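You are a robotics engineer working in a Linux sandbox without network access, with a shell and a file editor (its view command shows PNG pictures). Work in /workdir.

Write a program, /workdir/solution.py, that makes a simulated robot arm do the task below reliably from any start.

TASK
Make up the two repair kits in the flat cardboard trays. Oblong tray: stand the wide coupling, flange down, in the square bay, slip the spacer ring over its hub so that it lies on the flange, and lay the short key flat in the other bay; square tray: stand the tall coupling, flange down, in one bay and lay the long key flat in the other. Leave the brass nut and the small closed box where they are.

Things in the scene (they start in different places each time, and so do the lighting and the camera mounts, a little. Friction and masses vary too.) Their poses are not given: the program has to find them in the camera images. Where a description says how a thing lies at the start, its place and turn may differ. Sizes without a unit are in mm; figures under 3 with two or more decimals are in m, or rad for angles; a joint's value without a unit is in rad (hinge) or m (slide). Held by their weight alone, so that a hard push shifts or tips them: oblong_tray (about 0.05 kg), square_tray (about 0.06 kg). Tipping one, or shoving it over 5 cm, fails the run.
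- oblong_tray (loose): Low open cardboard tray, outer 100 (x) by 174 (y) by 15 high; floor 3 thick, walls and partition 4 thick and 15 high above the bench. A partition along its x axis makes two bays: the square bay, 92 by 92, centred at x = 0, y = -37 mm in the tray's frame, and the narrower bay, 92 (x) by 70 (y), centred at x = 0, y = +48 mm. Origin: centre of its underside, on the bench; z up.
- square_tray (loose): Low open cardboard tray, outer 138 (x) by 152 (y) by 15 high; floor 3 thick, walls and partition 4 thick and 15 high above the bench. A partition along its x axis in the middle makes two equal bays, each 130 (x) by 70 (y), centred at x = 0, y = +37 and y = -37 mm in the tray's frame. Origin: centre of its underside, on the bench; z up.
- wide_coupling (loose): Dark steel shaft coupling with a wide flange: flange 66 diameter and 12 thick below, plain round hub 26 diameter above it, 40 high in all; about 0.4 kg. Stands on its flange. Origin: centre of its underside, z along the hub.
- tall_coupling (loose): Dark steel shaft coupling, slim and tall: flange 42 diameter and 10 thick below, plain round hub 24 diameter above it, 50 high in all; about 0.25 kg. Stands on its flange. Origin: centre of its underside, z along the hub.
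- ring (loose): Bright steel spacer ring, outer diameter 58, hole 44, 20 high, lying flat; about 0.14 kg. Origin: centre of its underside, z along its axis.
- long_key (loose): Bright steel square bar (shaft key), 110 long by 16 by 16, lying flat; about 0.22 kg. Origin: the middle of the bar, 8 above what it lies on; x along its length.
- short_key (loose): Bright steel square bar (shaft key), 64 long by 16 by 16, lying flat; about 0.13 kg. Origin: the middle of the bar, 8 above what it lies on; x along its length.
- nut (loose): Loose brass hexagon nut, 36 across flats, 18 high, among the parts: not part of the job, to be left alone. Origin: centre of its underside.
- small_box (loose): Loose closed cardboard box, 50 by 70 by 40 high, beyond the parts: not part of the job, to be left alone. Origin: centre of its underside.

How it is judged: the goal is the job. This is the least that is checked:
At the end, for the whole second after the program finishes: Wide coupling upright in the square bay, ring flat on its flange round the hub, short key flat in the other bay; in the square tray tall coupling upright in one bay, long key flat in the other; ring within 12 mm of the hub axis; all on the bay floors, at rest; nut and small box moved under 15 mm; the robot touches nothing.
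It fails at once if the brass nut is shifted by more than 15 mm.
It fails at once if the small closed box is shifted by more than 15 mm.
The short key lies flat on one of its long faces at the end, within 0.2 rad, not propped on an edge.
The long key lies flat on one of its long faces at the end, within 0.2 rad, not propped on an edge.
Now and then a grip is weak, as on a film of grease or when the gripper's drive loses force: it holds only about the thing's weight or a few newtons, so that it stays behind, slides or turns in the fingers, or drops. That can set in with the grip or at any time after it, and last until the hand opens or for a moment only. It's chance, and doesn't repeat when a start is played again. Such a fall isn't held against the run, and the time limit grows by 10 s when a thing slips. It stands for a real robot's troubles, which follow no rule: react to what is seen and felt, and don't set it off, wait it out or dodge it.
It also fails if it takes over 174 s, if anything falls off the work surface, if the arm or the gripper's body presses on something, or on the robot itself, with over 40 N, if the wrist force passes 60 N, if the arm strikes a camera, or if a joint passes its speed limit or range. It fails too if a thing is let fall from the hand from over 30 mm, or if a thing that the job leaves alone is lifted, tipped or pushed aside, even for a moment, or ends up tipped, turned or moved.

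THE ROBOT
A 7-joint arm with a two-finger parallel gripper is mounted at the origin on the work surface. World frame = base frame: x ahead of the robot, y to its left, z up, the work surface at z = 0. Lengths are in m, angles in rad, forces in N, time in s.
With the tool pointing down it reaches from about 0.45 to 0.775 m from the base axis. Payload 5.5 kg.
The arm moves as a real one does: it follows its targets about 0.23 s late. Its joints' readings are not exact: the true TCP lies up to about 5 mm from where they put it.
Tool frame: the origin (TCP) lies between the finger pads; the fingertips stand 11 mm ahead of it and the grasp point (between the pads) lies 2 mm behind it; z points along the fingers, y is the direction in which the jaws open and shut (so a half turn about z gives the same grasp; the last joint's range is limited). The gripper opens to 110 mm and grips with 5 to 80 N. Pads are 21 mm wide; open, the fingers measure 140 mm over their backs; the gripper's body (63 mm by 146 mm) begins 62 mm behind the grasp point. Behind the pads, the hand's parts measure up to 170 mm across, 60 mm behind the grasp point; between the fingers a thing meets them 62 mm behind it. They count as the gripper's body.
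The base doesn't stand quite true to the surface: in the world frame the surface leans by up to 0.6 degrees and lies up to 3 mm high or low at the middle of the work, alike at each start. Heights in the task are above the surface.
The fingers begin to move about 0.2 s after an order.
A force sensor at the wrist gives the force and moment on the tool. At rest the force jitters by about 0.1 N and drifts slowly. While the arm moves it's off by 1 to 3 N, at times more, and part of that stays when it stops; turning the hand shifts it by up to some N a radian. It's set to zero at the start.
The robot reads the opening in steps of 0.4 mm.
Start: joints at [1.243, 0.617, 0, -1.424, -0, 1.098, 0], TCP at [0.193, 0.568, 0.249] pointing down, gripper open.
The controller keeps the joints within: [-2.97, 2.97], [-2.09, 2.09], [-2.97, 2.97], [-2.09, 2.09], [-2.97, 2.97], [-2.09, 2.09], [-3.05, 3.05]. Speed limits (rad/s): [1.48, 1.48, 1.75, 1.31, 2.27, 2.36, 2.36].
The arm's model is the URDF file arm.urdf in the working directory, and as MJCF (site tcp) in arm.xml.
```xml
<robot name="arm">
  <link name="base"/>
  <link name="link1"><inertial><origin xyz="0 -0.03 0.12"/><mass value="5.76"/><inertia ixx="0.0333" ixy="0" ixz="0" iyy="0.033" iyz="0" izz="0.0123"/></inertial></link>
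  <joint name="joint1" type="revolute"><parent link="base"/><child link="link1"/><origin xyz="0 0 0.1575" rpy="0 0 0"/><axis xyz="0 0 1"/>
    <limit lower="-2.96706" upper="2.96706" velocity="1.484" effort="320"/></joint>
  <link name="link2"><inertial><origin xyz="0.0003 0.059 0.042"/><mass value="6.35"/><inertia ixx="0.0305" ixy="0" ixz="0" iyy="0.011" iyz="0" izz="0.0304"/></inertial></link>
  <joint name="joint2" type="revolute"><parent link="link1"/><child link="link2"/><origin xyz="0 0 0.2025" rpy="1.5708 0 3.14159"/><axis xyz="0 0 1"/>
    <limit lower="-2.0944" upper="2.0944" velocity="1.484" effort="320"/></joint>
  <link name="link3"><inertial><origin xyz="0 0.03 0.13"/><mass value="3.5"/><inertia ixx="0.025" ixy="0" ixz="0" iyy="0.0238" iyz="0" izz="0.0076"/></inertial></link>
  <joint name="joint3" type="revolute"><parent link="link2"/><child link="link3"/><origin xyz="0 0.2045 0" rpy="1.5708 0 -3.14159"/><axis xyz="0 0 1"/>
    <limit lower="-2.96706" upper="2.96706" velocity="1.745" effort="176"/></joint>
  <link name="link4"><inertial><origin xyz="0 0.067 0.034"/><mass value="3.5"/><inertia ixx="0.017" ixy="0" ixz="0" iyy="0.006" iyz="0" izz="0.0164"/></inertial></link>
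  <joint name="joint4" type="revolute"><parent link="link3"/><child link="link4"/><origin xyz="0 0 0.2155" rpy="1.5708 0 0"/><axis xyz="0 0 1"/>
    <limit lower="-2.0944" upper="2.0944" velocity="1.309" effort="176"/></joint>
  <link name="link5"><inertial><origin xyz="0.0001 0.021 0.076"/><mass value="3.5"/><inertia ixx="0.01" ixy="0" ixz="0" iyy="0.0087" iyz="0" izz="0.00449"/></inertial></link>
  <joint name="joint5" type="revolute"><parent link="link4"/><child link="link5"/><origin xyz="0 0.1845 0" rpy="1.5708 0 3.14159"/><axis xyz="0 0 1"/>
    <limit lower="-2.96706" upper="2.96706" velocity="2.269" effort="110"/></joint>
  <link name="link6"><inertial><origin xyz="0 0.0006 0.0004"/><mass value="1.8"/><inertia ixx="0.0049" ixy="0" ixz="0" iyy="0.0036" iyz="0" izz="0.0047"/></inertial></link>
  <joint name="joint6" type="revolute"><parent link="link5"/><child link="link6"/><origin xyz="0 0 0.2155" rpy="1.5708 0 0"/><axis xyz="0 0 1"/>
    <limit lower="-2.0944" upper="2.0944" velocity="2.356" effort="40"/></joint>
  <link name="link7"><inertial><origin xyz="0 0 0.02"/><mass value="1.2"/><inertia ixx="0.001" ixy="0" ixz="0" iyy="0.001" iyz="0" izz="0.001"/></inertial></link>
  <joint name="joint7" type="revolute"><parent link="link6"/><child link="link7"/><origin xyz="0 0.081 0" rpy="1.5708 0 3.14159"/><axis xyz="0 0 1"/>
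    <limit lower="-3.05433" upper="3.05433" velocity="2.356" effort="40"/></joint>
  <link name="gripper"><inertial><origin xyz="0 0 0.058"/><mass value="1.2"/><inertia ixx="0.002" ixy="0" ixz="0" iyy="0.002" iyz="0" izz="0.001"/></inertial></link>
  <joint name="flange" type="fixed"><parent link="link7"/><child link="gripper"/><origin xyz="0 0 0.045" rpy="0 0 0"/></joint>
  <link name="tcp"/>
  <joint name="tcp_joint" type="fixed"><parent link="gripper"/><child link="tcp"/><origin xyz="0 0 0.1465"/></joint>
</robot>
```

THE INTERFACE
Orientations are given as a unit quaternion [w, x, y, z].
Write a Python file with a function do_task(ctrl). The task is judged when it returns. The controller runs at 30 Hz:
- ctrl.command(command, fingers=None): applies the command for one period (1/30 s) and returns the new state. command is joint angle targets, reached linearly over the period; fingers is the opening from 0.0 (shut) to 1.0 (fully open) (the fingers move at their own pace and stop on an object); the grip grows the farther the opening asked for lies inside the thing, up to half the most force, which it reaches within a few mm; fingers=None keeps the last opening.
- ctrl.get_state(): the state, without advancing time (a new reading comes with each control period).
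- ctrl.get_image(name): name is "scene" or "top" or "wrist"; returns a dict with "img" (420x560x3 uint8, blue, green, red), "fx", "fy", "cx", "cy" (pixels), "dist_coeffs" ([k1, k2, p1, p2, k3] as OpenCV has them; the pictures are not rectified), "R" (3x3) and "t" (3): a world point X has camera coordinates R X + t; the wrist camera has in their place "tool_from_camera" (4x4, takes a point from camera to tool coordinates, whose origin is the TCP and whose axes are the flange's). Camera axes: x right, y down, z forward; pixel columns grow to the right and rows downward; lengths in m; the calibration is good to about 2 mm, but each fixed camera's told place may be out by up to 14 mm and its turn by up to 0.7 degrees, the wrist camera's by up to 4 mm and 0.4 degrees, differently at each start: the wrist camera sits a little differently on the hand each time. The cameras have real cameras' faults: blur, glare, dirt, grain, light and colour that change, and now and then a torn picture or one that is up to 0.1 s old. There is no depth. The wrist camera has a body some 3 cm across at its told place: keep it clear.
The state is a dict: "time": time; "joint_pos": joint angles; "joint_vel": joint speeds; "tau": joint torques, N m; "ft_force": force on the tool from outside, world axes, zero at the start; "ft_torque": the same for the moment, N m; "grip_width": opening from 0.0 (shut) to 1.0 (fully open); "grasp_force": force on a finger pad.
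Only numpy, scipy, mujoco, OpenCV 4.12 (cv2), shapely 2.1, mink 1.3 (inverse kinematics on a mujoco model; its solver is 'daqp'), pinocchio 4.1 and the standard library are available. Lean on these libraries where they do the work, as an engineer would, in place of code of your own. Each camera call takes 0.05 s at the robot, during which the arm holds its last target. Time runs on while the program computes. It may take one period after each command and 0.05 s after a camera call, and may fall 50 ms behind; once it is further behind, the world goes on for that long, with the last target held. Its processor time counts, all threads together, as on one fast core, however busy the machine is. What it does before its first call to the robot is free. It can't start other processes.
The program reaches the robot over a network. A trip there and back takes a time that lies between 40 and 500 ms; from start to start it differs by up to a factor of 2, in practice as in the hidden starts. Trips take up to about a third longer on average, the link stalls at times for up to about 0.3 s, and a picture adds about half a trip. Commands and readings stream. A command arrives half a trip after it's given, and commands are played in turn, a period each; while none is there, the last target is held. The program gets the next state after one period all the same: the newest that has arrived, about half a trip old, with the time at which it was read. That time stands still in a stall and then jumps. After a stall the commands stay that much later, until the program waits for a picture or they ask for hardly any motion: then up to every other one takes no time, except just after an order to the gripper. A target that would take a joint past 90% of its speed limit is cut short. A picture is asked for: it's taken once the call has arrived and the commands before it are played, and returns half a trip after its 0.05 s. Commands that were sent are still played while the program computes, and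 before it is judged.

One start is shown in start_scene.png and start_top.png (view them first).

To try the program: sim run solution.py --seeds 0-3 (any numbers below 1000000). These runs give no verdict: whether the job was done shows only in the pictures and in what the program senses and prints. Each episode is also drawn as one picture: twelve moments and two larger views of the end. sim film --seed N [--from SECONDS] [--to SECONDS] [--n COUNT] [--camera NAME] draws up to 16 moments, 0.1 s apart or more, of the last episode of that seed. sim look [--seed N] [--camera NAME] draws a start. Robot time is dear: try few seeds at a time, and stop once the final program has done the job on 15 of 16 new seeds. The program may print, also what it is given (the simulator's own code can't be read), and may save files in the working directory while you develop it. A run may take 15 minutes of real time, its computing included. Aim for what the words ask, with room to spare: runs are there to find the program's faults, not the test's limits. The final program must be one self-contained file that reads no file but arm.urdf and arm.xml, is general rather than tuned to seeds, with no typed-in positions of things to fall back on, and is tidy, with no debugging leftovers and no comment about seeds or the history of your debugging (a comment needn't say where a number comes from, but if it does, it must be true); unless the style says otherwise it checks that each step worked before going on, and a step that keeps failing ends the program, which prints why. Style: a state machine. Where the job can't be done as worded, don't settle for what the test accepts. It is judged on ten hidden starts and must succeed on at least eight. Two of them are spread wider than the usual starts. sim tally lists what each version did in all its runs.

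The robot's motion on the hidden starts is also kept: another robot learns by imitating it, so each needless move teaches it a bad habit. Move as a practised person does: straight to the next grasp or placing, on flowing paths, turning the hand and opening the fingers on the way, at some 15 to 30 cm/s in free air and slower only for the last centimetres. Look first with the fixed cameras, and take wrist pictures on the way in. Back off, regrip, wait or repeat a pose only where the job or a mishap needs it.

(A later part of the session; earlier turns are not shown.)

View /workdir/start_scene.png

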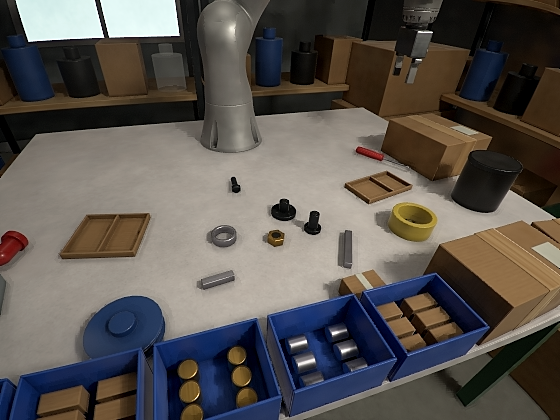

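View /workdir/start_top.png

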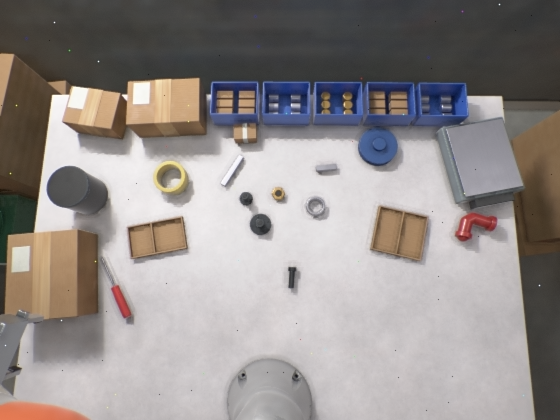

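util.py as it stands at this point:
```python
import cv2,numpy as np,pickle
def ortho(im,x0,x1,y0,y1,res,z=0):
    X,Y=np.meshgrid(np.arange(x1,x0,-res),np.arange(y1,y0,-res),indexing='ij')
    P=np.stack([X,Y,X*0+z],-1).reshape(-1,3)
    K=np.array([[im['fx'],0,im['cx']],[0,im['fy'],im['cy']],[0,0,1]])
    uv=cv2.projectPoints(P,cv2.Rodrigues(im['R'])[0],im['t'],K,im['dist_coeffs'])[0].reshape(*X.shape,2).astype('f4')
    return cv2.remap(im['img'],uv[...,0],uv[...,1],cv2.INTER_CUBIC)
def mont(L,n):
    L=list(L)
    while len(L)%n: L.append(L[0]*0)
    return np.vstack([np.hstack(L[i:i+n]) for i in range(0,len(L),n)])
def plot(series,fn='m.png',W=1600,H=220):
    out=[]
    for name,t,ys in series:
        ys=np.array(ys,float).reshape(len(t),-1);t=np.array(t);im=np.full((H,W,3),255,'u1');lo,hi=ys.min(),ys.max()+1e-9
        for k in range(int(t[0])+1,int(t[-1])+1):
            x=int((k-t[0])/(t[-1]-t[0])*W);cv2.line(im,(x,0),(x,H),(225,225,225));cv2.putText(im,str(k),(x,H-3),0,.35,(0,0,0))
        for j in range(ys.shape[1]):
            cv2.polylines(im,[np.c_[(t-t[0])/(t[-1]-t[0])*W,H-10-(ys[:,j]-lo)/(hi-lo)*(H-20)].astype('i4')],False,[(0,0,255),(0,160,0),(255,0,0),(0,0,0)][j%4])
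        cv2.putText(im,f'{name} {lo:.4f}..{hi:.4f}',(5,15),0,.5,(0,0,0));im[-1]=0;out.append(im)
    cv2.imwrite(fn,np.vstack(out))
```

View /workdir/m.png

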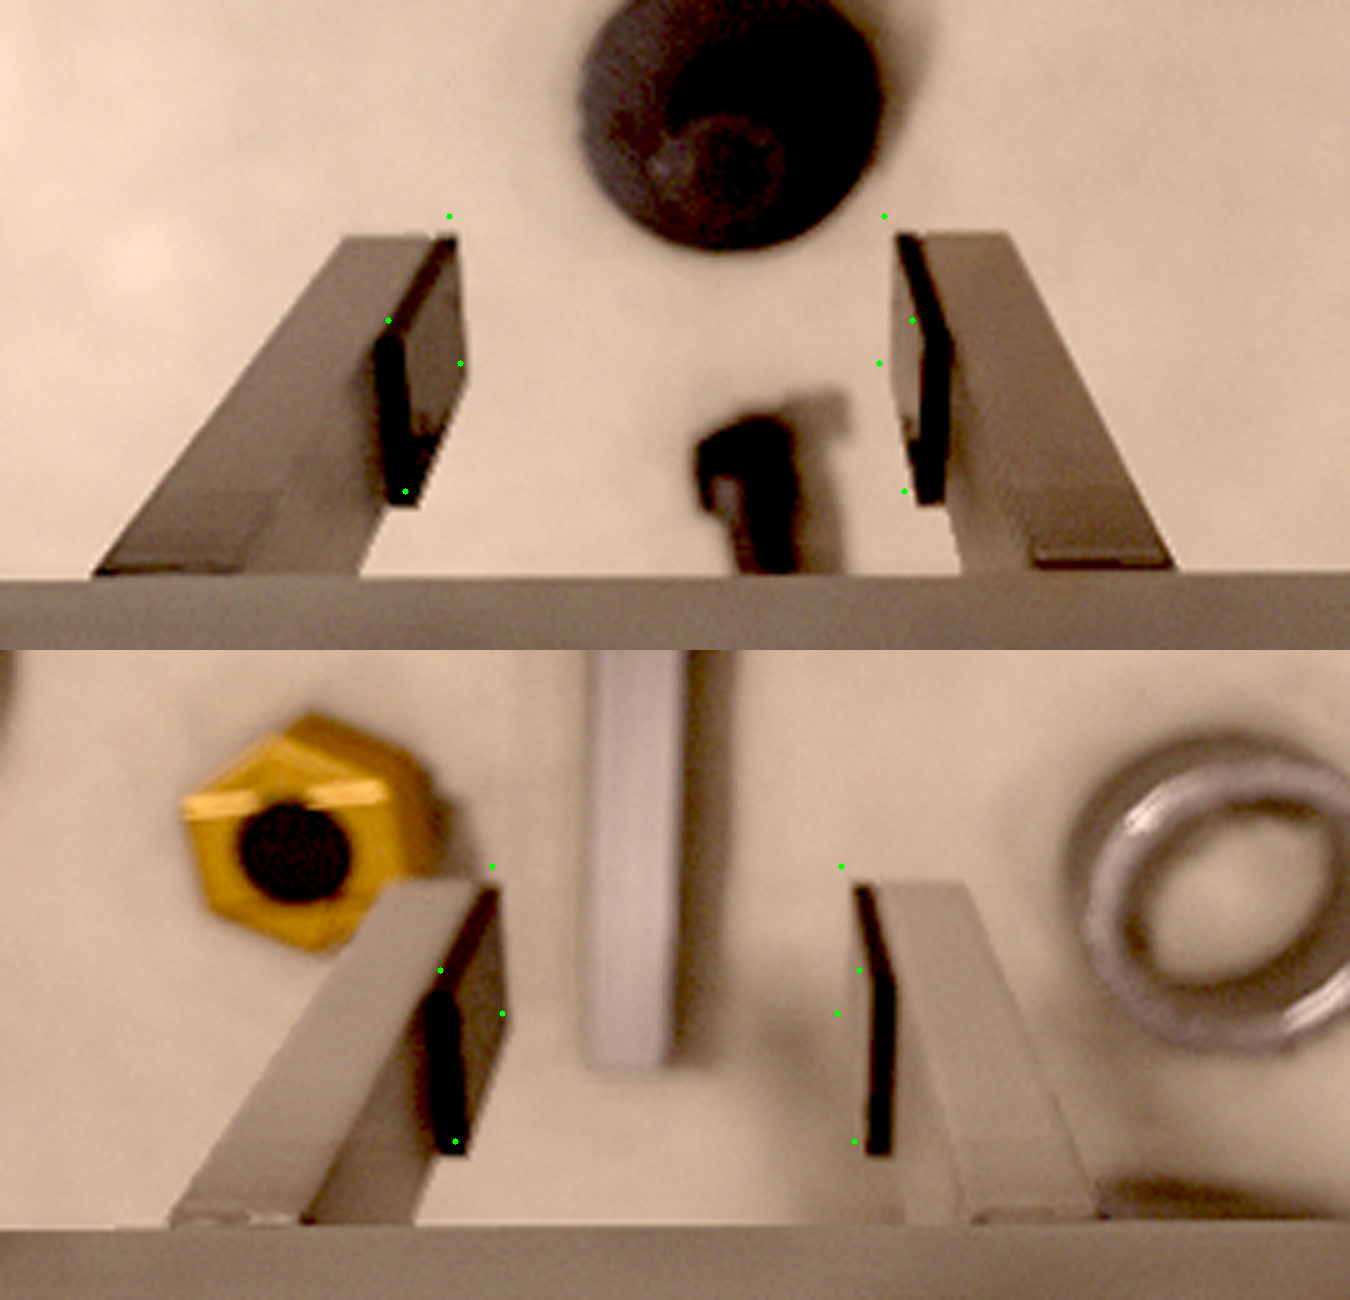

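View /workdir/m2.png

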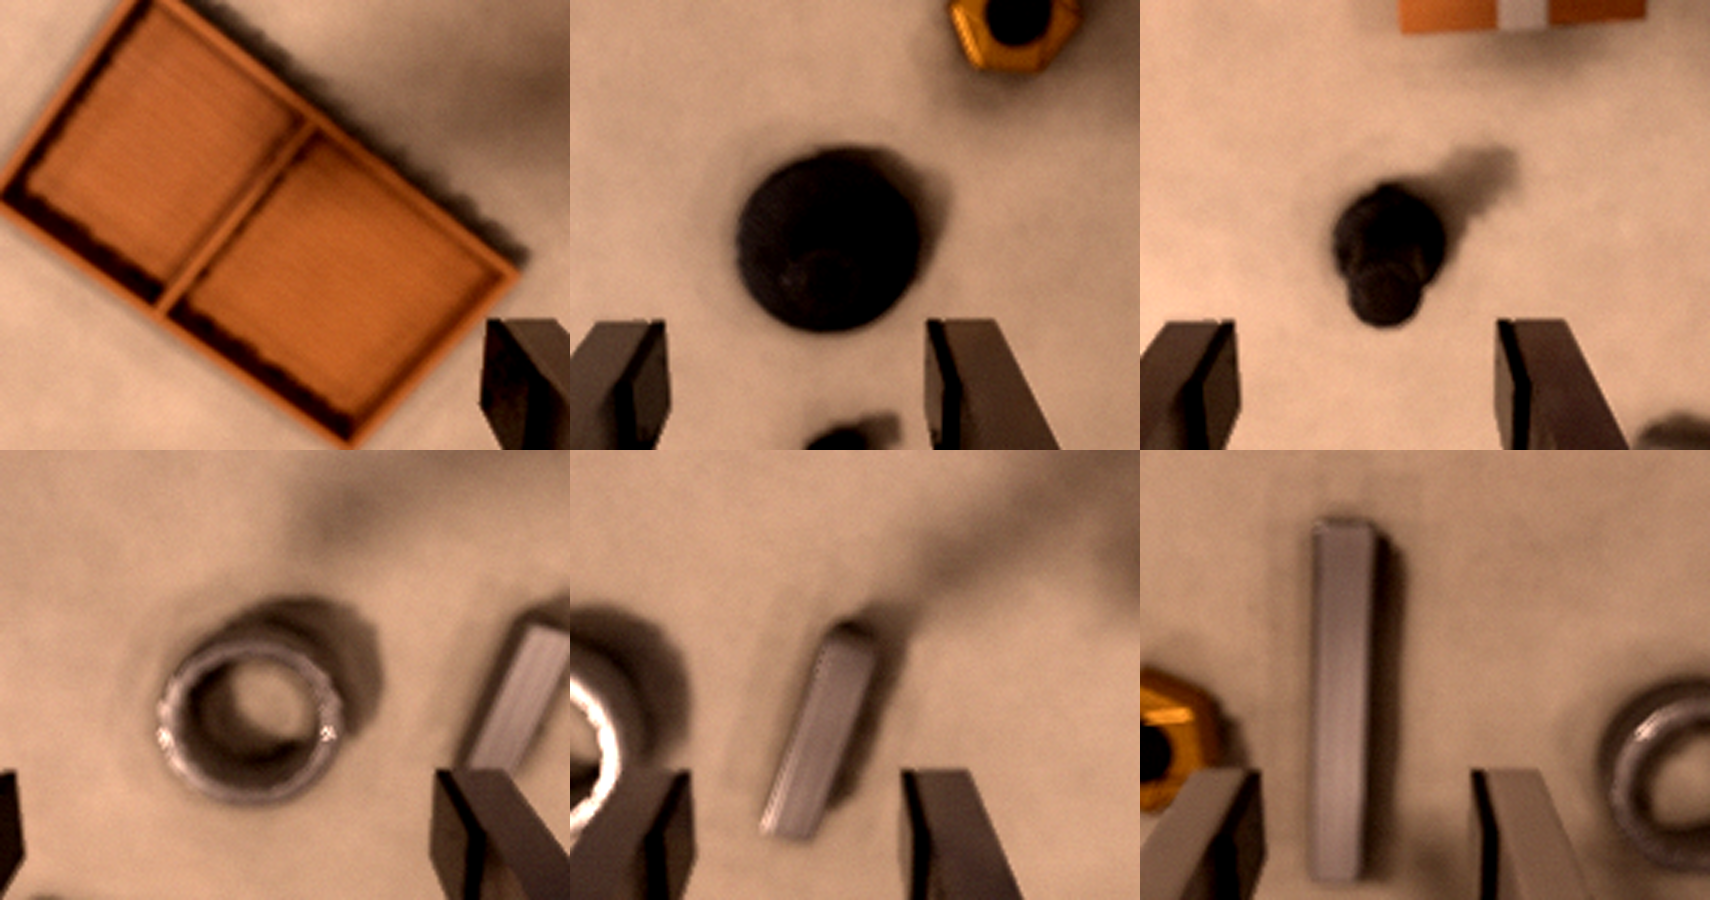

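```bash
cd /workdir; cat > p1_vision.py <<'E'
"""Make up two repair kits: couplings, ring and keys go into their cardboard trays.

The fixed cameras give a first map of the bench.  The wrist camera refines it on the way in
to each grasp and placing, by fitting the edges of each thing's known shape.  A state machine
(class Job) takes the parts in turn, checks every step, and fetches again what has slipped.
"""
import os
from dataclasses import dataclass, field

import cv2
import mink
import mujoco
import numpy as np
import shapely
from scipy.ndimage import maximum_filter
from scipy.spatial.transform import Rotation

cv2.setNumThreads(1)

MM = 1e-3
DT = 1 / 30
MAX_OPENING = 110 * MM
TIP = 11 * MM                       # fingertips ahead of the TCP
PAD_WIDTH = 21 * MM
FINGER_THICKNESS = 15 * MM
FLOOR = 3 * MM                      # tray floor
WALL = 15 * MM                      # tray walls
WORK_AREA = (0.30, 0.86, -0.56, 0.56)   # x and y range searched for things: the arm's reach


# ---------------------------------------------------------------- geometry

def pose(x=0.0, y=0.0, z=0.0, yaw=0.0):
    c, s = np.cos(yaw), np.sin(yaw)
    return np.array([[c, -s, 0, x], [s, c, 0, y], [0, 0, 1, z], [0, 0, 0, 1.0]])


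def apply(T, points):
    return np.asarray(points) @ T[:3, :3].T + T[:3, 3]


def yaw_of(T):
    return np.arctan2(T[1, 0], T[0, 0])


def wrap(angle, period=2 * np.pi):
    return (angle + period / 2) % period - period / 2


def turned(T, rotvec):
    """T turned about its own origin by a world-frame rotation vector."""
    out = T.copy()
    out[:3, :3] = cv2.Rodrigues(np.asarray(rotvec, float))[0] @ T[:3, :3]
    return out


def shifted(T, offset):
    out = T.copy()
    out[:len(offset), 3] += offset
    return out


def steps(half_range, step):
    n = int(round(half_range / step))
    return np.arange(-n, n + 1) * step


def grid(*axes):
    return np.stack(np.meshgrid(*axes, indexing="ij"), -1).reshape(-1, len(axes))


def ramp(value, low, high):
    return np.clip((value - low) / (high - low), 0, 1)


# ---------------------------------------------------------------- shapes (built in mm)

def line(a, b, step=4.0):
    """Edge samples from a to b: rows of point and tangent, the tangent one sample long."""
    a, b = np.array(a, float), np.array(b, float)
    n = max(2, int(round(np.linalg.norm(b - a) / step)))
    along = (np.arange(n)[:, None] + 0.5) / n
    return np.hstack([a + along * (b - a), np.tile((b - a) / n, (n, 1))]) * MM


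def loop(corners, z, step=4.0):
    return np.vstack([line((*a, z), (*b, z), step)
                      for a, b in zip(corners, np.roll(corners, -1, 0))])


def rectangle(x0, x1, y0, y1):
    return np.array([(x0, y0), (x1, y0), (x1, y1), (x0, y1)], float)


def circle(radius, z):
    n = int(2 * np.pi * radius / 4)
    a = np.arange(n) * 2 * np.pi / n
    c, s, length = np.cos(a), np.sin(a), 2 * np.pi * radius / n
    return np.c_[radius * c, radius * s, np.full(n, z), -length * s, length * c, 0 * a] * MM


def box_geom(x0, x1, y0, y1, z0, z1, yaw=0.0):
    low, high = np.array([x0, y0, z0]) * MM, np.array([x1, y1, z1]) * MM
    centre = apply(pose(yaw=yaw), (low + high) / 2)
    return '<geom type="box" pos="%f %f %f" size="%f %f %f" euler="0 0 %f"/>' % (
        *centre, *(high - low) / 2, np.degrees(yaw))


def cylinder_geom(radius, z0, z1):
    return '<geom type="cylinder" pos="0 0 %f" size="%f %f"/>' % (
        (z0 + z1) / 2 * MM, radius * MM, (z1 - z0) / 2 * MM)


@dataclass
class Shape:
    """A thing's form, with its origin in the middle of its underside."""
    colour: str
    height: float
    footprint: shapely.Polygon
    outline: np.ndarray             # the edges that mark it out from above
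    other_edges: np.ndarray
    surface: np.ndarray             # points that show its colour
    geoms: str                      # MJCF, for lines of sight
    symmetry: float = 0.0           # the turn that leaves it the same; 0 if it is round
    cylinders: tuple = ()           # radius, bottom and top of each round side

    def edges(self, eye):
        """All edge samples, with the round sides' outlines as seen from eye."""
        parts = [self.outline, self.other_edges]
        for radius, z0, z1 in self.cylinders:
            reach = np.hypot(*eye[:2]) / MM
            if reach > radius:
                for side in (-1, 1):
                    a = np.arctan2(eye[1], eye[0]) + side * np.arccos(radius / reach)
                    x, y = radius * np.cos(a), radius * np.sin(a)
                    parts.append(line((x, y, z0), (x, y, z1)))
        return np.vstack(parts)


def disc(radius):
    return shapely.Point(0, 0).buffer(radius * MM)


def tray_shape(width, length, partition):
    x, y = width / 2, length / 2
    outer = rectangle(-x, x, -y, y)
    bays = [rectangle(4 - x, x - 4, 4 - y, partition - 2), rectangle(4 - x, x - 4, partition + 2, y - 4)]
    walls = [(-x, 4 - x, -y, y), (x - 4, x, -y, y), (-x, x, -y, 4 - y), (-x, x, y - 4, y),
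             (-x, x, partition - 2, partition + 2)]
    outline = np.vstack([loop(outer, 15, 6), line((-x, partition, 15), (x, partition, 15), 6)])
    partition_line = len(loop(outer, 15, 6))
    shape = Shape("card", WALL, shapely.Polygon(outer * MM), outline[:partition_line],
                  np.vstack([loop(outer, 0, 6)] + [loop(bay, 15, 6) for bay in bays]),
                  loop(outer * 0.85, 15, 12)[:, :3],
                  box_geom(-x, x, -y, y, 0, 3) + "".join(box_geom(*w, 0, 15) for w in walls),
                  2 * np.pi if partition else np.pi)
    return shape


def coupling_shape(flange, thickness, hub, height):
    r, h = flange / 2, hub / 2
    return Shape("dark", height * MM, disc(r), circle(r, thickness),
                 np.vstack([circle(r, 0), circle(h, height)]),
                 np.vstack([circle(0.75 * r, thickness), circle(0.5 * h, height)])[:, :3],
                 cylinder_geom(r, 0, thickness) + cylinder_geom(h, thickness, height),
                 cylinders=((r, 0, thickness), (h, thickness, height)))


def ring_shape():
    staves = "".join(box_geom(22, 28.8, -3.4, 3.4, 0, 20, a) for a in np.arange(28) * np.pi / 14)
    return Shape("steel", 20 * MM, disc(29), np.vstack([circle(29, 20), circle(22, 20)]),
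                 np.vstack([circle(29, 0), circle(22, 0)]), circle(25.5, 20)[:, :3], staves,
                 cylinders=((29, 0, 20),))


def block_shape(colour, length, width, height):
    x, y = length / 2, width / 2
    corners = rectangle(-x, x, -y, y)
    uprights = [line((*c, 0), (*c, height)) for c in corners]
    return Shape(colour, height * MM, shapely.Polygon(corners * MM), loop(corners, height),
                 np.vstack([loop(corners, 0)] + uprights),
                 loop(rectangle(5 - x, x - 5, 5 - y, y - 5), height)[:, :3],
                 box_geom(-x, x, -y, y, 0, height), np.pi)


def nut_shape():
    a = np.arange(6) * np.pi / 3
    corners = 36 / np.sqrt(3) * np.c_[np.cos(a), np.sin(a)]
    return Shape("brass", 18 * MM, disc(21), loop(corners, 18),
                 np.vstack([loop(corners, 0), circle(10, 18)]), circle(14.5, 18)[:, :3],
                 cylinder_geom(18, 0, 18), np.pi / 3)


SHAPES = {
    "oblong_tray": tray_shape(100, 174, 11),
    "square_tray": tray_shape(138, 152, 0),
    "wide_coupling": coupling_shape(66, 12, 26, 40),
    "nut": nut_shape(),
    "tall_coupling": coupling_shape(42, 10, 24, 50),
    "ring": ring_shape(),
    "long_key": block_shape("steel", 110, 16, 16),
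    "short_key": block_shape("steel", 64, 16, 16),
}


def footprint(name, T):
    return shapely.affinity.affine_transform(SHAPES[name].footprint, [*T[0, :2], *T[1, :2], *T[:2, 3]])


class Sightlines:
    """A MuJoCo scene of the things and the hand that tells which points a camera can see."""

    def __init__(self):
        bodies = {name: shape.geoms for name, shape in SHAPES.items()}
        bodies["palm"] = box_geom(-33, 33, -85, 85, -140, -61)
        bodies["left"] = bodies["right"] = box_geom(-12, 12, -9.5, 9.5, -64, 12.5)
        self.index = {name: i for i, name in enumerate(bodies)}
        self.model = mujoco.MjModel.from_xml_string("<mujoco><worldbody>%s</worldbody></mujoco>" % "".join(
            '<body mocap="true">%s</body>' % geoms for geoms in bodies.values()))
        self.data = mujoco.MjData(self.model)

    def visible(self, eye, points, poses):
        self.data.mocap_pos[:] = (0, 0, -10)
        for name, T in poses.items():
            self.data.mocap_pos[self.index[name]] = T[:3, 3]
            mujoco.mju_mat2Quat(self.data.mocap_quat[self.index[name]], T[:3, :3].ravel())
        mujoco.mj_kinematics(self.model, self.data)
        rays = points - eye
        lengths = np.linalg.norm(rays, axis=1)
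        hit = np.zeros(1, np.int32)
        free = np.array([mujoco.mj_ray(self.model, self.data, eye, ray, None, 1, -1, hit)
                         for ray in rays / lengths[:, None]])
        return (free < 0) | (free > lengths - 2 * MM)


SIGHTLINES = Sightlines()


# ---------------------------------------------------------------- vision

def sample(image, uv):
    uv = np.ascontiguousarray(uv, np.float32)
    return cv2.remap(image, uv if uv.ndim == 3 else uv[None], None, cv2.INTER_LINEAR)


def edge_field(log_image):
    """Edge strength times the cosine and sine of twice the edge normal's angle."""
    mix = np.array([[0.3, 0.4, 0.3], [1.2, 0, -1.2], [-0.6, 1.2, -0.6]], np.float32)
    channels = cv2.GaussianBlur(cv2.transform(log_image, mix), (0, 0), 0.7)
    gx, gy = (cv2.Sobel(channels, cv2.CV_32F, i, 1 - i, scale=1 / 8) for i in (1, 0))
    total = np.ones((1, 3), np.float32)
    xx, xy, yy = (cv2.transform(a * b, total) for a, b in ((gx, gx), (gx, gy), (gy, gy)))
    power = xx + yy + 1e-9
    size = np.sqrt(power)
    noise = 2 * np.median(size[::4, ::4]) + 0.008
    crest = np.minimum(size / cv2.dilate(size, np.ones((3, 3), np.uint8)), 1) ** 2
    strength = crest * size / (size + noise) / power
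    return cv2.merge([(xx - yy) * strength, 2 * xy * strength])


class View:
    """One picture with the pose of its camera, and the ways to find things in it."""

    def __init__(self, picture, world_from_camera, hand=None):
        self.picture = picture
        self.hand = hand or {}          # poses of the hand's parts, which hide things
        self.place(world_from_camera)
        self.log = cv2.LUT(picture["img"], np.log(np.arange(256, dtype=np.float32) + 25))
        self.edge = edge_field(self.log)
        self.soft_edge = cv2.GaussianBlur(self.edge, (0, 0), 1.3)
        x0, x1, y0, y1 = WORK_AREA
        uv = self.project(grid(np.linspace(x0, x1, 40), np.linspace(y0, y1, 80), [0.0]))
        colours = sample(self.log, uv[self.in_frame(uv)])[0] if self.in_frame(uv).any() else self.log[100]
        light = colours.min(1)
        low, high = np.percentile(light, (60, 90))
        self.bench = np.median(colours[(light >= low) & (light <= high)], axis=0)

    def place(self, world_from_camera):
        self.eye = world_from_camera[:3, 3].copy()
        self.camera_from_world = np.linalg.inv(world_from_camera)

    def project(self, points):
        p = self.picture
        c = apply(self.camera_from_world, points)
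        x, y = (np.clip(c[..., i] / np.maximum(c[..., 2], 1e-3), -1.5, 1.5) for i in (0, 1))
        k1, k2, p1, p2, k3 = p["dist_coeffs"]
        r2 = np.minimum(x * x + y * y, 1.7)
        radial = 1 + r2 * (k1 + r2 * (k2 + r2 * k3))
        u = x * radial + 2 * p1 * x * y + p2 * (r2 + 2 * x * x)
        v = y * radial + 2 * p2 * x * y + p1 * (r2 + 2 * y * y)
        return np.stack([p["fx"] * u + p["cx"], p["fy"] * v + p["cy"]], -1)

    def in_frame(self, uv):
        return np.all((uv > 3) & (uv < np.array(self.log.shape[1::-1]) - 4), axis=-1)

    def sees(self, points, poses):
        return self.in_frame(self.project(points)) & SIGHTLINES.visible(self.eye, points, {**poses, **self.hand})

    def likeness(self, log_colours, colour):
        """How well (0 to 1) pixels suit a colour class, taking the bench as white."""
        b, g, r = np.moveaxis(log_colours - self.bench, -1, 0)
        light, warmth = (b + g + r) / 3, r - b
        if colour == "card":
            return ramp(warmth, 0.1, 0.25) * ramp(g - b, 0.03, 0.1) * ramp(r - g, 0.0, 0.06)
        if colour == "brass":
            return ramp(warmth, 0.1, 0.35) * ramp(g - b, 0.05, 0.2)
        if colour == "dark":
            return ramp(-light, 0.25, 0.6) * ramp(warmth, -0.6, -0.3) * ramp(g - b, 0.35, 0.15)
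        neutral = ramp(np.abs(warmth), 0.35, 0.15)
        return neutral * (ramp(light, -1.3, -0.8) if colour == "steel" else ramp(light, -0.9, -0.5))

    def match(self, points, tangents, offsets, edge):
        """The mean edge evidence on a set of edge samples, for each of many small offsets."""
        uv = self.project(points)
        along = self.project(points + tangents) - uv
        length = np.linalg.norm(along, axis=1) + 1e-9
        du, dv = along.T / length
        weights = np.c_[dv * dv - du * du, -2 * du * dv] * (length / length.sum())[:, None]
        slopes = np.stack([self.project(points + MM * axis) - uv for axis in np.eye(3)]) / MM
        moved = uv.ravel().astype("f4") + offsets.astype("f4") @ slopes.reshape(3, -1).astype("f4")
        found = sample(edge, moved.reshape(len(offsets), -1, 2))
        return found.reshape(len(offsets), -1) @ weights.ravel().astype("f4")

    def scan(self, name, T, turns, offsets, others, edge):
        """The best of the poses made from T by the given turns and offsets, and its score."""
        edges = SHAPES[name].edges(apply(np.linalg.inv(T), self.eye))
        seen = edges[self.sees(apply(T, edges[:, :3]), {**others, name: T})]
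        if len(seen) < 0.2 * len(edges):
            return T, 0.0
        poses = [turned(T, turn) for turn in turns]
        scores = np.array([self.match(apply(P, seen[:, :3]), seen[:, 3:] @ P[:3, :3].T, offsets, edge)
                           for P in poses])
        i, j = np.unravel_index(scores.argmax(), scores.shape)
        return shifted(poses[i], offsets[j]), float(scores[i, j])

    def fit(self, name, T, reach, swing=0.1, rise=0.0, others=None):
        """Fit a thing within reach (sideways), swing (yaw) and rise (height) of the pose T."""
        pixel = np.linalg.norm(T[:3, 3] - self.eye) / self.picture["fx"]
        shape = SHAPES[name]
        radius = np.abs(shape.footprint.bounds).max()
        for step, edge in ((1.6 * pixel, self.soft_edge), (0.4 * pixel, self.edge)):
            yaws = steps(swing, step / radius) if shape.symmetry else [0.0]
            offsets = grid(steps(reach, step), steps(reach, step), [0.0])
            if rise:
                sight = (self.eye - T[:3, 3]) / (self.eye - T[:3, 3])[2]
                lifts = steps(rise, step * pixel * self.picture["fx"] / radius / 2)
                offsets = (offsets[:, None] + lifts[:, None] * sight).reshape(-1, 3)
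                rise = lifts[-1] - lifts[-2] if len(lifts) > 1 else 0.0
            T, score = self.scan(name, T, [(0, 0, a) for a in yaws], offsets, others or {}, edge)
            reach, swing = 1.25 * step, step / radius
        return T, score

    def colour_score(self, name, T, others=None):
        points = apply(T, SHAPES[name].surface)
        points = points[self.sees(points, {**(others or {}), name: T})]
        if not len(points):
            return 0.0
        return float(self.likeness(sample(self.log, self.project(points))[0], SHAPES[name].colour).mean())

    def free_standing(self, name, T):
        """The share of a thing's surroundings that looks like bare bench."""
        rim = np.array(footprint(name, T).buffer(16 * MM).exterior.segmentize(8 * MM).coords)
        points = np.c_[rim, np.full(len(rim), 8 * MM)]
        return float(self.likeness(sample(self.log, self.project(points))[0], "bench").mean())


class Plan:
    """A view redrawn as seen from straight above, in which things are searched for."""

    def __init__(self, view, area, cell, height=WALL):
        self.view, self.cell = view, cell
        self.origin = np.array([area[0], area[2]])
        xs, ys = np.arange(area[0], area[1], cell), np.arange(area[2], area[3], cell)
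        uv = view.project(grid(xs, ys, [height])).reshape(len(xs), len(ys), 2)
        self.known = view.in_frame(uv)
        self.log = np.where(self.known[..., None], sample(view.log, uv), view.bench).astype("f4")
        self.edge = cv2.GaussianBlur(edge_field(self.log), (0, 0), 0.8)

    def _kernel(self, points, weights):
        half = int(np.abs(points[:, :2]).max() / self.cell) + 2
        kernel = np.zeros((2 * half + 1, 2 * half + 1), "f4")
        np.add.at(kernel, tuple((np.round(points[:, :2] / self.cell).astype(int) + half).T), weights)
        return kernel

    def candidates(self, name, count):
        """The likeliest flat poses of a thing, by its outline and colour."""
        shape = SHAPES[name]
        colour = self.view.likeness(self.log, shape.colour).astype("f4")
        period = min(shape.symmetry, np.pi)
        yaws = np.arange(0, period - 1e-6, np.pi / 18) if period else [0.0]
        layers = []
        for yaw in yaws:
            R = pose(yaw=yaw)
            points, tangents = apply(R, shape.outline[:, :3]), apply(R, shape.outline[:, 3:])
            angle = 2 * np.arctan2(tangents[:, 1], tangents[:, 0])
            edge = sum(cv2.filter2D(self.edge[..., i], -1, self._kernel(points, w / len(points)))
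                       for i, w in enumerate((np.cos(angle), np.sin(angle))))
            inside = cv2.filter2D(colour, -1, self._kernel(apply(R, shape.surface), 1 / len(shape.surface)))
            layers.append(edge * inside)
        best, which = np.max(layers, axis=0), np.argmax(layers, axis=0)
        peaks = np.argwhere((best == maximum_filter(best, int(25 * MM / self.cell))) & (best > 0.02))
        peaks = peaks[np.argsort(-best[tuple(peaks.T)])[:count]]
        return [pose(*(self.origin + self.cell * p), 0.0, yaws[which[tuple(p)]]) for p in peaks]


def fixed_view(picture):
    camera_from_world = np.eye(4)
    camera_from_world[:3, :3], camera_from_world[:3, 3] = picture["R"], picture["t"]
    return View(picture, np.linalg.inv(camera_from_world))
E
sed -i 's/^import shapely$/import shapely\nimport shapely.affinity/' p1_vision.py
cat > t1.py <<'E'
from p1_vision import *
from util import *
import time,sys
def draw(v,name,T,im,S=1,o=(0,0),col=(0,255,0),others={}):
    e=SHAPES[name].edges(apply(np.linalg.inv(T),v.eye));P=apply(T,e[:,:3]);P=P[v.sees(P,{**others,name:T})]
    for p in v.project(P): cv2.circle(im,(int((p[0]-o[0]+.5)*S),int((p[1]-o[1]+.5)*S)),0 if S<3 else 1,col,-1)
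if __name__=='__main__':
  for s in range(int(sys.argv[1]),int(sys.argv[2])):
    d=pickle.load(open(f'data/f{s}.pkl','rb'));t0=time.process_time()
    v=fixed_view(d['top']);pl=Plan(v,WORK_AREA,3*MM)
    print('seed',s)
    for n in SHAPES:
        r=[]
        for T in pl.candidates(n,5):
            T,sc=v.fit(n,T,8*MM,.12); r.append((sc,v.colour_score(n,T),v.free_standing(n,T),*T[:2,3]))
        r.sort(key=lambda a:-a[0]*a[1]*a[2])
        print(' %14s'%n,' | '.join('%.2f %.2f %.2f (%.2f %.2f)'%a for a in r[:3]))
    print(time.process_time()-t0)
E
python t1.py 0 12
```

```text
seed 0
    oblong_tray 0.31 0.79 0.86 (0.47 -0.23) | 0.22 0.79 0.86 (0.51 -0.23) | 0.19 0.71 0.87 (0.48 -0.25)
    square_tray 0.56 1.00 1.00 (0.49 -0.22) | 0.27 0.52 0.88 (0.48 -0.15) | 0.25 0.57 0.87 (0.48 -0.16)
  wide_coupling 0.22 0.99 0.93 (0.59 0.57) | 0.15 0.96 0.70 (0.60 -0.47) | 0.19 0.74 0.49 (0.47 0.57)
            nut 0.19 0.84 0.61 (0.43 -0.17) | 0.17 0.98 0.49 (0.48 0.56) | 0.12 0.94 0.35 (0.83 0.38)
  tall_coupling 0.23 1.00 0.61 (0.61 -0.46) | 0.17 0.75 0.50 (0.48 0.56) | 0.14 0.67 0.44 (0.86 -0.54)
           ring 0.11 1.00 0.78 (0.81 0.01) | 0.20 0.73 0.54 (0.81 0.09) | 0.05 1.00 0.86 (0.45 -0.34)
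       long_key 0.41 1.00 0.88 (0.53 0.55) | 0.30 1.00 0.98 (0.43 0.49) | 0.35 1.00 0.65 (0.83 -0.18)
      short_key 0.52 1.00 0.65 (0.80 0.10) | 0.36 1.00 0.79 (0.77 -0.40) | 0.28 1.00 0.68 (0.83 -0.16)
1.027187385
seed 1
    oblong_tray 0.55 1.00 1.00 (0.43 -0.30) | 0.22 0.90 0.59 (0.86 0.55) | 0.22 0.95 0.47 (0.83 0.32)
    square_tray 0.52 1.00 1.00 (0.41 0.38) | 0.23 0.98 0.75 (0.86 0.57) | 0.22 1.00 0.42 (0.86 0.32)
  wide_coupling 0.19 1.00 0.68 (0.59 0.56) | 0.14 1.00 0.73 (0.58 0.56) | 0.16 1.00 0.64 (0.60 0.57)
            nut 0.13 1.00 0.52 (0.37 0.43) | 0.08 1.00 0.31 (0.33 0.56) | 0.07 1.00 0.14 (0.45 0.41)
  tall_coupling 0.18 0.99 0.61 (0.64 -0.46) | 0.15 1.00 0.64 (0.56 0.57) | 0.07 0.87 0.80 (0.61 -0.52)
           ring 0.15 1.00 0.64 (0.58 0.57) | 0.10 1.00 0.96 (0.50 -0.02) | 0.10 0.96 0.73 (0.57 0.57)
       long_key 0.43 1.00 0.66 (0.49 0.39) | 0.33 1.00 0.59 (0.81 -0.18) | 0.33 1.00 0.59 (0.81 -0.18)
      short_key 0.60 1.00 1.00 (0.35 -0.03) | 0.44 1.00 1.00 (0.65 0.16) | 0.53 1.00 0.77 (0.77 0.01)
0.9263315769999998
seed 2
    oblong_tray 0.19 0.98 0.45 (0.86 0.30) | 0.17 0.88 0.43 (0.86 0.40) | 0.14 1.00 0.44 (0.86 0.34)
    square_tray 0.53 1.00 1.00 (0.45 -0.37) | 0.13 0.58 0.45 (0.85 0.42) | 0.05 0.71 0.64 (0.86 0.55)
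  wide_coupling 0.18 1.00 0.68 (0.59 0.57) | 0.21 0.69 0.71 (0.82 0.01) | 0.11 0.99 0.56 (0.30 0.48)
            nut 0.13 1.00 0.49 (0.46 0.35) | 0.13 0.99 0.48 (0.48 0.57) | 0.14 1.00 0.31 (0.83 0.39)
  tall_coupling 0.22 0.72 0.79 (0.81 -0.00) | 0.18 0.68 0.48 (0.48 0.57) | 0.07 0.60 0.75 (0.83 -0.54)
           ring 0.11 1.00 0.82 (0.61 0.49) | 0.17 1.00 0.51 (0.82 0.12) | 0.18 0.68 0.52 (0.82 0.07)
       long_key 0.44 1.00 1.00 (0.56 -0.19) | 0.36 1.00 0.65 (0.80 0.28) | 0.34 1.00 0.58 (0.80 0.32)
      short_key 0.43 1.00 1.00 (0.56 -0.16) | 0.37 1.00 1.00 (0.56 -0.18) | 0.32 1.00 0.67 (0.81 0.25)
0.93457408
seed 3
    oblong_tray 0.54 1.00 1.00 (0.48 -0.18) | 0.24 0.97 0.57 (0.84 0.29) | 0.23 1.00 0.48 (0.32 0.56)
    square_tray 0.51 1.00 1.00 (0.43 0.35) | 0.19 0.95 0.86 (0.87 0.54) | 0.21 0.89 0.64 (0.86 0.28)
  wide_coupling 0.15 0.87 0.80 (0.54 -0.48) | 0.14 0.93 0.75 (0.57 -0.53) | 0.10 0.84 0.47 (0.85 -0.41)
            nut 0.15 1.00 0.49 (0.46 0.55) | 0.16 1.00 0.38 (0.81 0.37) | 0.19 1.00 0.23 (0.82 0.34)
  tall_coupling 0.13 0.90 0.45 (0.86 0.06) | 0.18 0.77 0.37 (0.86 0.18) | 0.11 0.99 0.41 (0.55 -0.49)
           ring 0.19 0.81 0.58 (0.81 -0.01) | 0.11 1.00 0.62 (0.51 0.56) | 0.16 0.63 0.51 (0.86 0.07)
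       long_key 0.43 1.00 0.56 (0.83 -0.37) | 0.43 1.00 0.55 (0.83 -0.38) | 0.42 0.96 0.54 (0.30 0.50)
      short_key 0.38 1.00 0.90 (0.76 0.50) | 0.51 1.00 0.65 (0.79 0.00) | 0.36 1.00 0.55 (0.83 -0.38)
0.9165603530000004
seed 4
    oblong_tray 0.53 1.00 1.00 (0.52 0.18) | 0.24 0.92 0.56 (0.83 0.30) | 0.20 0.98 0.59 (0.83 0.31)
    square_tray 0.56 1.00 1.00 (0.54 -0.25) | 0.24 0.95 0.67 (0.87 0.55) | 0.24 0.95 0.66 (0.87 0.55)
  wide_coupling 0.21 0.82 0.55 (0.45 0.56) | 0.18 0.62 0.65 (0.58 -0.46) | 0.13 0.69 0.72 (0.79 -0.55)
            nut 0.17 0.76 0.57 (0.46 0.55) | 0.12 0.88 0.39 (0.81 0.34) | 0.08 0.65 0.51 (0.79 0.32)
  tall_coupling 0.20 0.95 0.83 (0.59 -0.48) | 0.21 0.94 0.59 (0.58 -0.43) | 0.19 0.81 0.56 (0.46 0.56)
           ring 0.14 0.85 0.64 (0.79 -0.57) | 0.15 0.74 0.64 (0.78 0.08) | 0.10 1.00 0.59 (0.51 0.55)
       long_key 0.34 1.00 0.78 (0.78 0.27) | 0.33 1.00 0.68 (0.81 -0.05) | 0.35 1.00 0.64 (0.81 -0.19)
      short_key 0.44 1.00 0.68 (0.62 -0.46) | 0.57 1.00 0.47 (0.78 0.07) | 0.49 0.94 0.30 (0.86 -0.12)
0.9378371909999998
seed 5
    oblong_tray 0.56 1.00 1.00 (0.53 -0.32) | 0.21 1.00 0.49 (0.85 0.31) | 0.21 0.94 0.49 (0.85 0.29)
    square_tray 0.18 0.99 0.79 (0.87 0.54) | 0.23 1.00 0.54 (0.86 0.30) | 0.20 0.78 0.52 (0.86 0.28)
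  wide_coupling 0.20 0.92 0.64 (0.46 0.56) | 0.14 0.94 0.71 (0.66 -0.45) | 0.10 0.84 0.63 (0.79 -0.55)
            nut 0.10 0.99 0.14 (0.86 0.40) | 0.08 0.94 0.16 (0.86 0.31) | 0.11 0.99 0.09 (0.86 0.45)
  tall_coupling 0.16 0.91 0.66 (0.47 0.56) | 0.13 1.00 0.65 (0.67 -0.43) | 0.09 0.97 0.56 (0.81 -0.57)
           ring 0.10 0.97 0.82 (0.46 0.50) | 0.08 1.00 0.94 (0.68 0.24) | 0.02 1.00 0.90 (0.62 0.49)
       long_key 0.34 1.00 0.84 (0.49 0.55) | 0.28 1.00 1.00 (0.41 0.48) | 0.34 1.00 0.63 (0.82 -0.20)
      short_key 0.39 1.00 0.82 (0.50 0.56) | 0.37 1.00 0.82 (0.49 0.52) | 0.40 1.00 0.73 (0.76 -0.39)
0.9429229229999994
seed 6
    oblong_tray 0.51 1.00 1.00 (0.49 0.22) | 0.21 0.98 0.39 (0.84 0.30) | 0.17 1.00 0.38 (0.84 0.32)
    square_tray 0.48 1.00 1.00 (0.60 -0.27) | 0.20 0.92 0.52 (0.87 0.55) | 0.21 0.99 0.35 (0.86 0.29)
  wide_coupling 0.15 0.59 1.00 (0.32 0.03) | 0.17 1.00 0.53 (0.60 0.55) | 0.19 0.67 0.50 (0.44 0.56)
            nut 0.13 0.93 0.59 (0.52 0.14) | 0.14 0.68 0.62 (0.66 -0.22) | 0.08 0.99 0.19 (0.80 0.37)
  tall_coupling 0.16 1.00 0.61 (0.68 -0.45) | 0.11 0.67 0.84 (0.81 -0.54) | 0.10 0.48 0.88 (0.29 0.46)
           ring 0.10 1.00 1.00 (0.60 -0.10) | 0.08 1.00 1.00 (0.64 -0.10) | 0.07 1.00 0.74 (0.81 -0.54)
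       long_key 0.41 1.00 0.59 (0.55 0.19) | 0.33 1.00 0.57 (0.44 0.23) | 0.29 1.00 0.62 (0.83 -0.20)
      short_key 0.31 1.00 0.86 (0.71 -0.46) | 0.31 1.00 0.68 (0.50 0.12) | 0.42 1.00 0.39 (0.87 -0.12)
0.9472420540000002
seed 7
    oblong_tray 0.49 1.00 1.00 (0.48 -0.28) | 0.22 0.78 0.76 (0.86 0.53) | 0.21 0.98 0.48 (0.84 0.30)
    square_tray 0.51 1.00 1.00 (0.55 0.37) | 0.20 0.95 0.79 (0.87 0.56) | 0.24 0.98 0.46 (0.86 0.29)
  wide_coupling 0.23 0.82 0.52 (0.47 0.56) | 0.21 0.84 0.52 (0.47 0.56) | 0.19 0.75 0.44 (0.45 0.56)
            nut 0.13 0.98 0.53 (0.80 0.50) | 0.11 0.89 0.43 (0.76 0.35) | 0.11 0.92 0.07 (0.86 0.31)
  tall_coupling 0.19 0.93 0.56 (0.63 -0.48) | 0.13 0.93 0.52 (0.50 0.56) | 0.14 0.79 0.35 (0.86 -0.31)
           ring 0.18 1.00 0.79 (0.76 0.24) | 0.17 1.00 0.78 (0.75 0.51) | 0.08 0.96 0.63 (0.81 -0.48)
       long_key 0.63 1.00 1.00 (0.45 0.07) | 0.34 1.00 0.60 (0.82 0.13) | 0.33 1.00 0.58 (0.83 -0.37)
      short_key 0.58 1.00 1.00 (0.45 0.05) | 0.52 1.00 1.00 (0.45 0.09) | 0.34 1.00 0.77 (0.74 0.42)
0.9287073179999998
seed 8
    oblong_tray 0.57 1.00 1.00 (0.57 0.23) | 0.25 0.78 0.86 (0.51 -0.26) | 0.21 0.96 0.51 (0.85 0.29)
    square_tray 0.52 1.00 1.00 (0.49 -0.25) | 0.27 0.64 0.90 (0.59 0.22) | 0.19 0.98 0.76 (0.87 0.54)
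  wide_coupling 0.26 0.75 0.53 (0.54 0.27) | 0.19 0.87 0.57 (0.58 0.28) | 0.19 0.67 0.49 (0.46 0.56)
            nut 0.23 0.95 0.58 (0.55 0.15) | 0.16 0.94 0.36 (0.44 -0.27) | 0.13 0.80 0.39 (0.54 -0.27)
  tall_coupling 0.11 0.98 0.51 (0.82 -0.54) | 0.16 0.53 0.49 (0.86 0.18) | 0.18 0.59 0.34 (0.86 -0.15)
           ring 0.09 1.00 0.84 (0.59 -0.07) | 0.07 1.00 1.00 (0.52 0.03) | 0.11 1.00 0.63 (0.51 0.54)
       long_key 0.36 1.00 0.60 (0.83 -0.05) | 0.30 1.00 0.69 (0.79 0.37) | 0.34 1.00 0.54 (0.83 -0.18)
      short_key 0.53 1.00 0.48 (0.80 0.08) | 0.30 1.00 0.68 (0.83 -0.17) | 0.30 1.00 0.58 (0.79 0.37)
0.9272362369999989
seed 9
    oblong_tray 0.47 1.00 1.00 (0.60 -0.22) | 0.16 0.99 0.62 (0.86 0.33) | 0.16 0.93 0.63 (0.86 0.31)
    square_tray 0.43 1.00 1.00 (0.53 0.37) | 0.24 0.64 0.91 (0.62 -0.21) | 0.18 0.64 0.82 (0.58 -0.22)
  wide_coupling 0.17 0.99 0.88 (0.61 0.55) | 0.16 0.98 0.83 (0.60 0.56) | 0.17 0.72 0.76 (0.47 0.57)
            nut 0.14 0.85 0.58 (0.48 0.56) | 0.13 0.95 0.37 (0.57 -0.24) | 0.09 0.84 0.39 (0.44 0.55)
  tall_coupling 0.15 0.76 0.55 (0.48 0.56) | 0.13 0.57 0.41 (0.44 0.56) | 0.10 0.64 0.41 (0.45 0.56)
           ring 0.08 0.91 0.62 (0.63 0.35) | 0.07 0.80 0.69 (0.40 0.52) | 0.07 0.87 0.58 (0.52 -0.18)
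       long_key 0.22 1.00 0.71 (0.84 0.10) | 0.23 1.00 0.67 (0.84 -0.18) | 0.23 1.00 0.65 (0.84 -0.21)
      short_key 0.33 1.00 0.75 (0.78 -0.39) | 0.20 1.00 0.71 (0.84 -0.16) | 0.26 1.00 0.52 (0.84 -0.05)
0.959565078999999
seed 10
    oblong_tray 0.48 1.00 1.00 (0.52 0.37) | 0.18 0.94 0.64 (0.85 0.57) | 0.21 1.00 0.48 (0.85 0.32)
    square_tray 0.51 1.00 1.00 (0.47 -0.27) | 0.22 1.00 0.81 (0.87 0.55) | 0.23 1.00 0.51 (0.87 0.31)
  wide_coupling 0.20 1.00 0.70 (0.60 0.55) | 0.18 0.70 0.74 (0.60 -0.46) | 0.19 0.81 0.50 (0.45 0.57)
            nut 0.15 0.89 0.23 (0.83 0.50) | 0.08 0.76 0.42 (0.81 0.37) | 0.11 0.91 0.02 (0.86 0.26)
  tall_coupling 0.14 0.91 0.73 (0.55 0.56) | 0.18 0.83 0.52 (0.46 0.56) | 0.15 0.77 0.47 (0.60 -0.46)
           ring 0.04 1.00 0.93 (0.63 -0.03) | 0.04 1.00 0.80 (0.62 0.33) | 0.03 0.92 0.89 (0.63 -0.11)
       long_key 0.32 1.00 0.62 (0.78 0.33) | 0.31 1.00 0.62 (0.82 0.13) | 0.31 1.00 0.57 (0.82 -0.08)
      short_key 0.35 1.00 0.75 (0.77 -0.35) | 0.33 0.96 0.78 (0.72 0.26) | 0.31 1.00 0.57 (0.82 -0.05)
0.9438706420000003
seed 11
    oblong_tray 0.52 1.00 1.00 (0.48 0.32) | 0.20 0.84 0.74 (0.86 0.52) | 0.17 0.92 0.73 (0.83 0.56)
    square_tray 0.47 0.89 1.00 (0.45 -0.16) | 0.19 0.99 0.84 (0.84 0.55) | 0.21 0.91 0.76 (0.85 0.31)
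  wide_coupling 0.18 1.00 0.87 (0.56 0.55) | 0.19 0.91 0.62 (0.43 0.56) | 0.13 0.89 0.50 (0.40 0.56)
            nut 0.15 0.69 0.71 (0.50 -0.12) | 0.10 0.66 0.49 (0.85 0.26) | 0.10 0.66 0.44 (0.86 0.46)
  tall_coupling 0.16 0.91 0.64 (0.45 0.56) | 0.20 0.71 0.60 (0.54 -0.46) | 0.20 0.65 0.66 (0.57 -0.50)
           ring 0.19 0.97 0.70 (0.79 0.07) | 0.14 1.00 0.72 (0.79 0.12) | 0.12 1.00 0.69 (0.79 -0.01)
       long_key 0.43 1.00 0.61 (0.86 0.21) | 0.30 1.00 0.81 (0.76 -0.55) | 0.18 1.00 1.00 (0.31 -0.01)
      short_key 0.48 1.00 0.79 (0.78 0.05) | 0.47 1.00 0.65 (0.59 -0.48) | 0.41 1.00 0.54 (0.86 0.21)
0.9580866790000009
```

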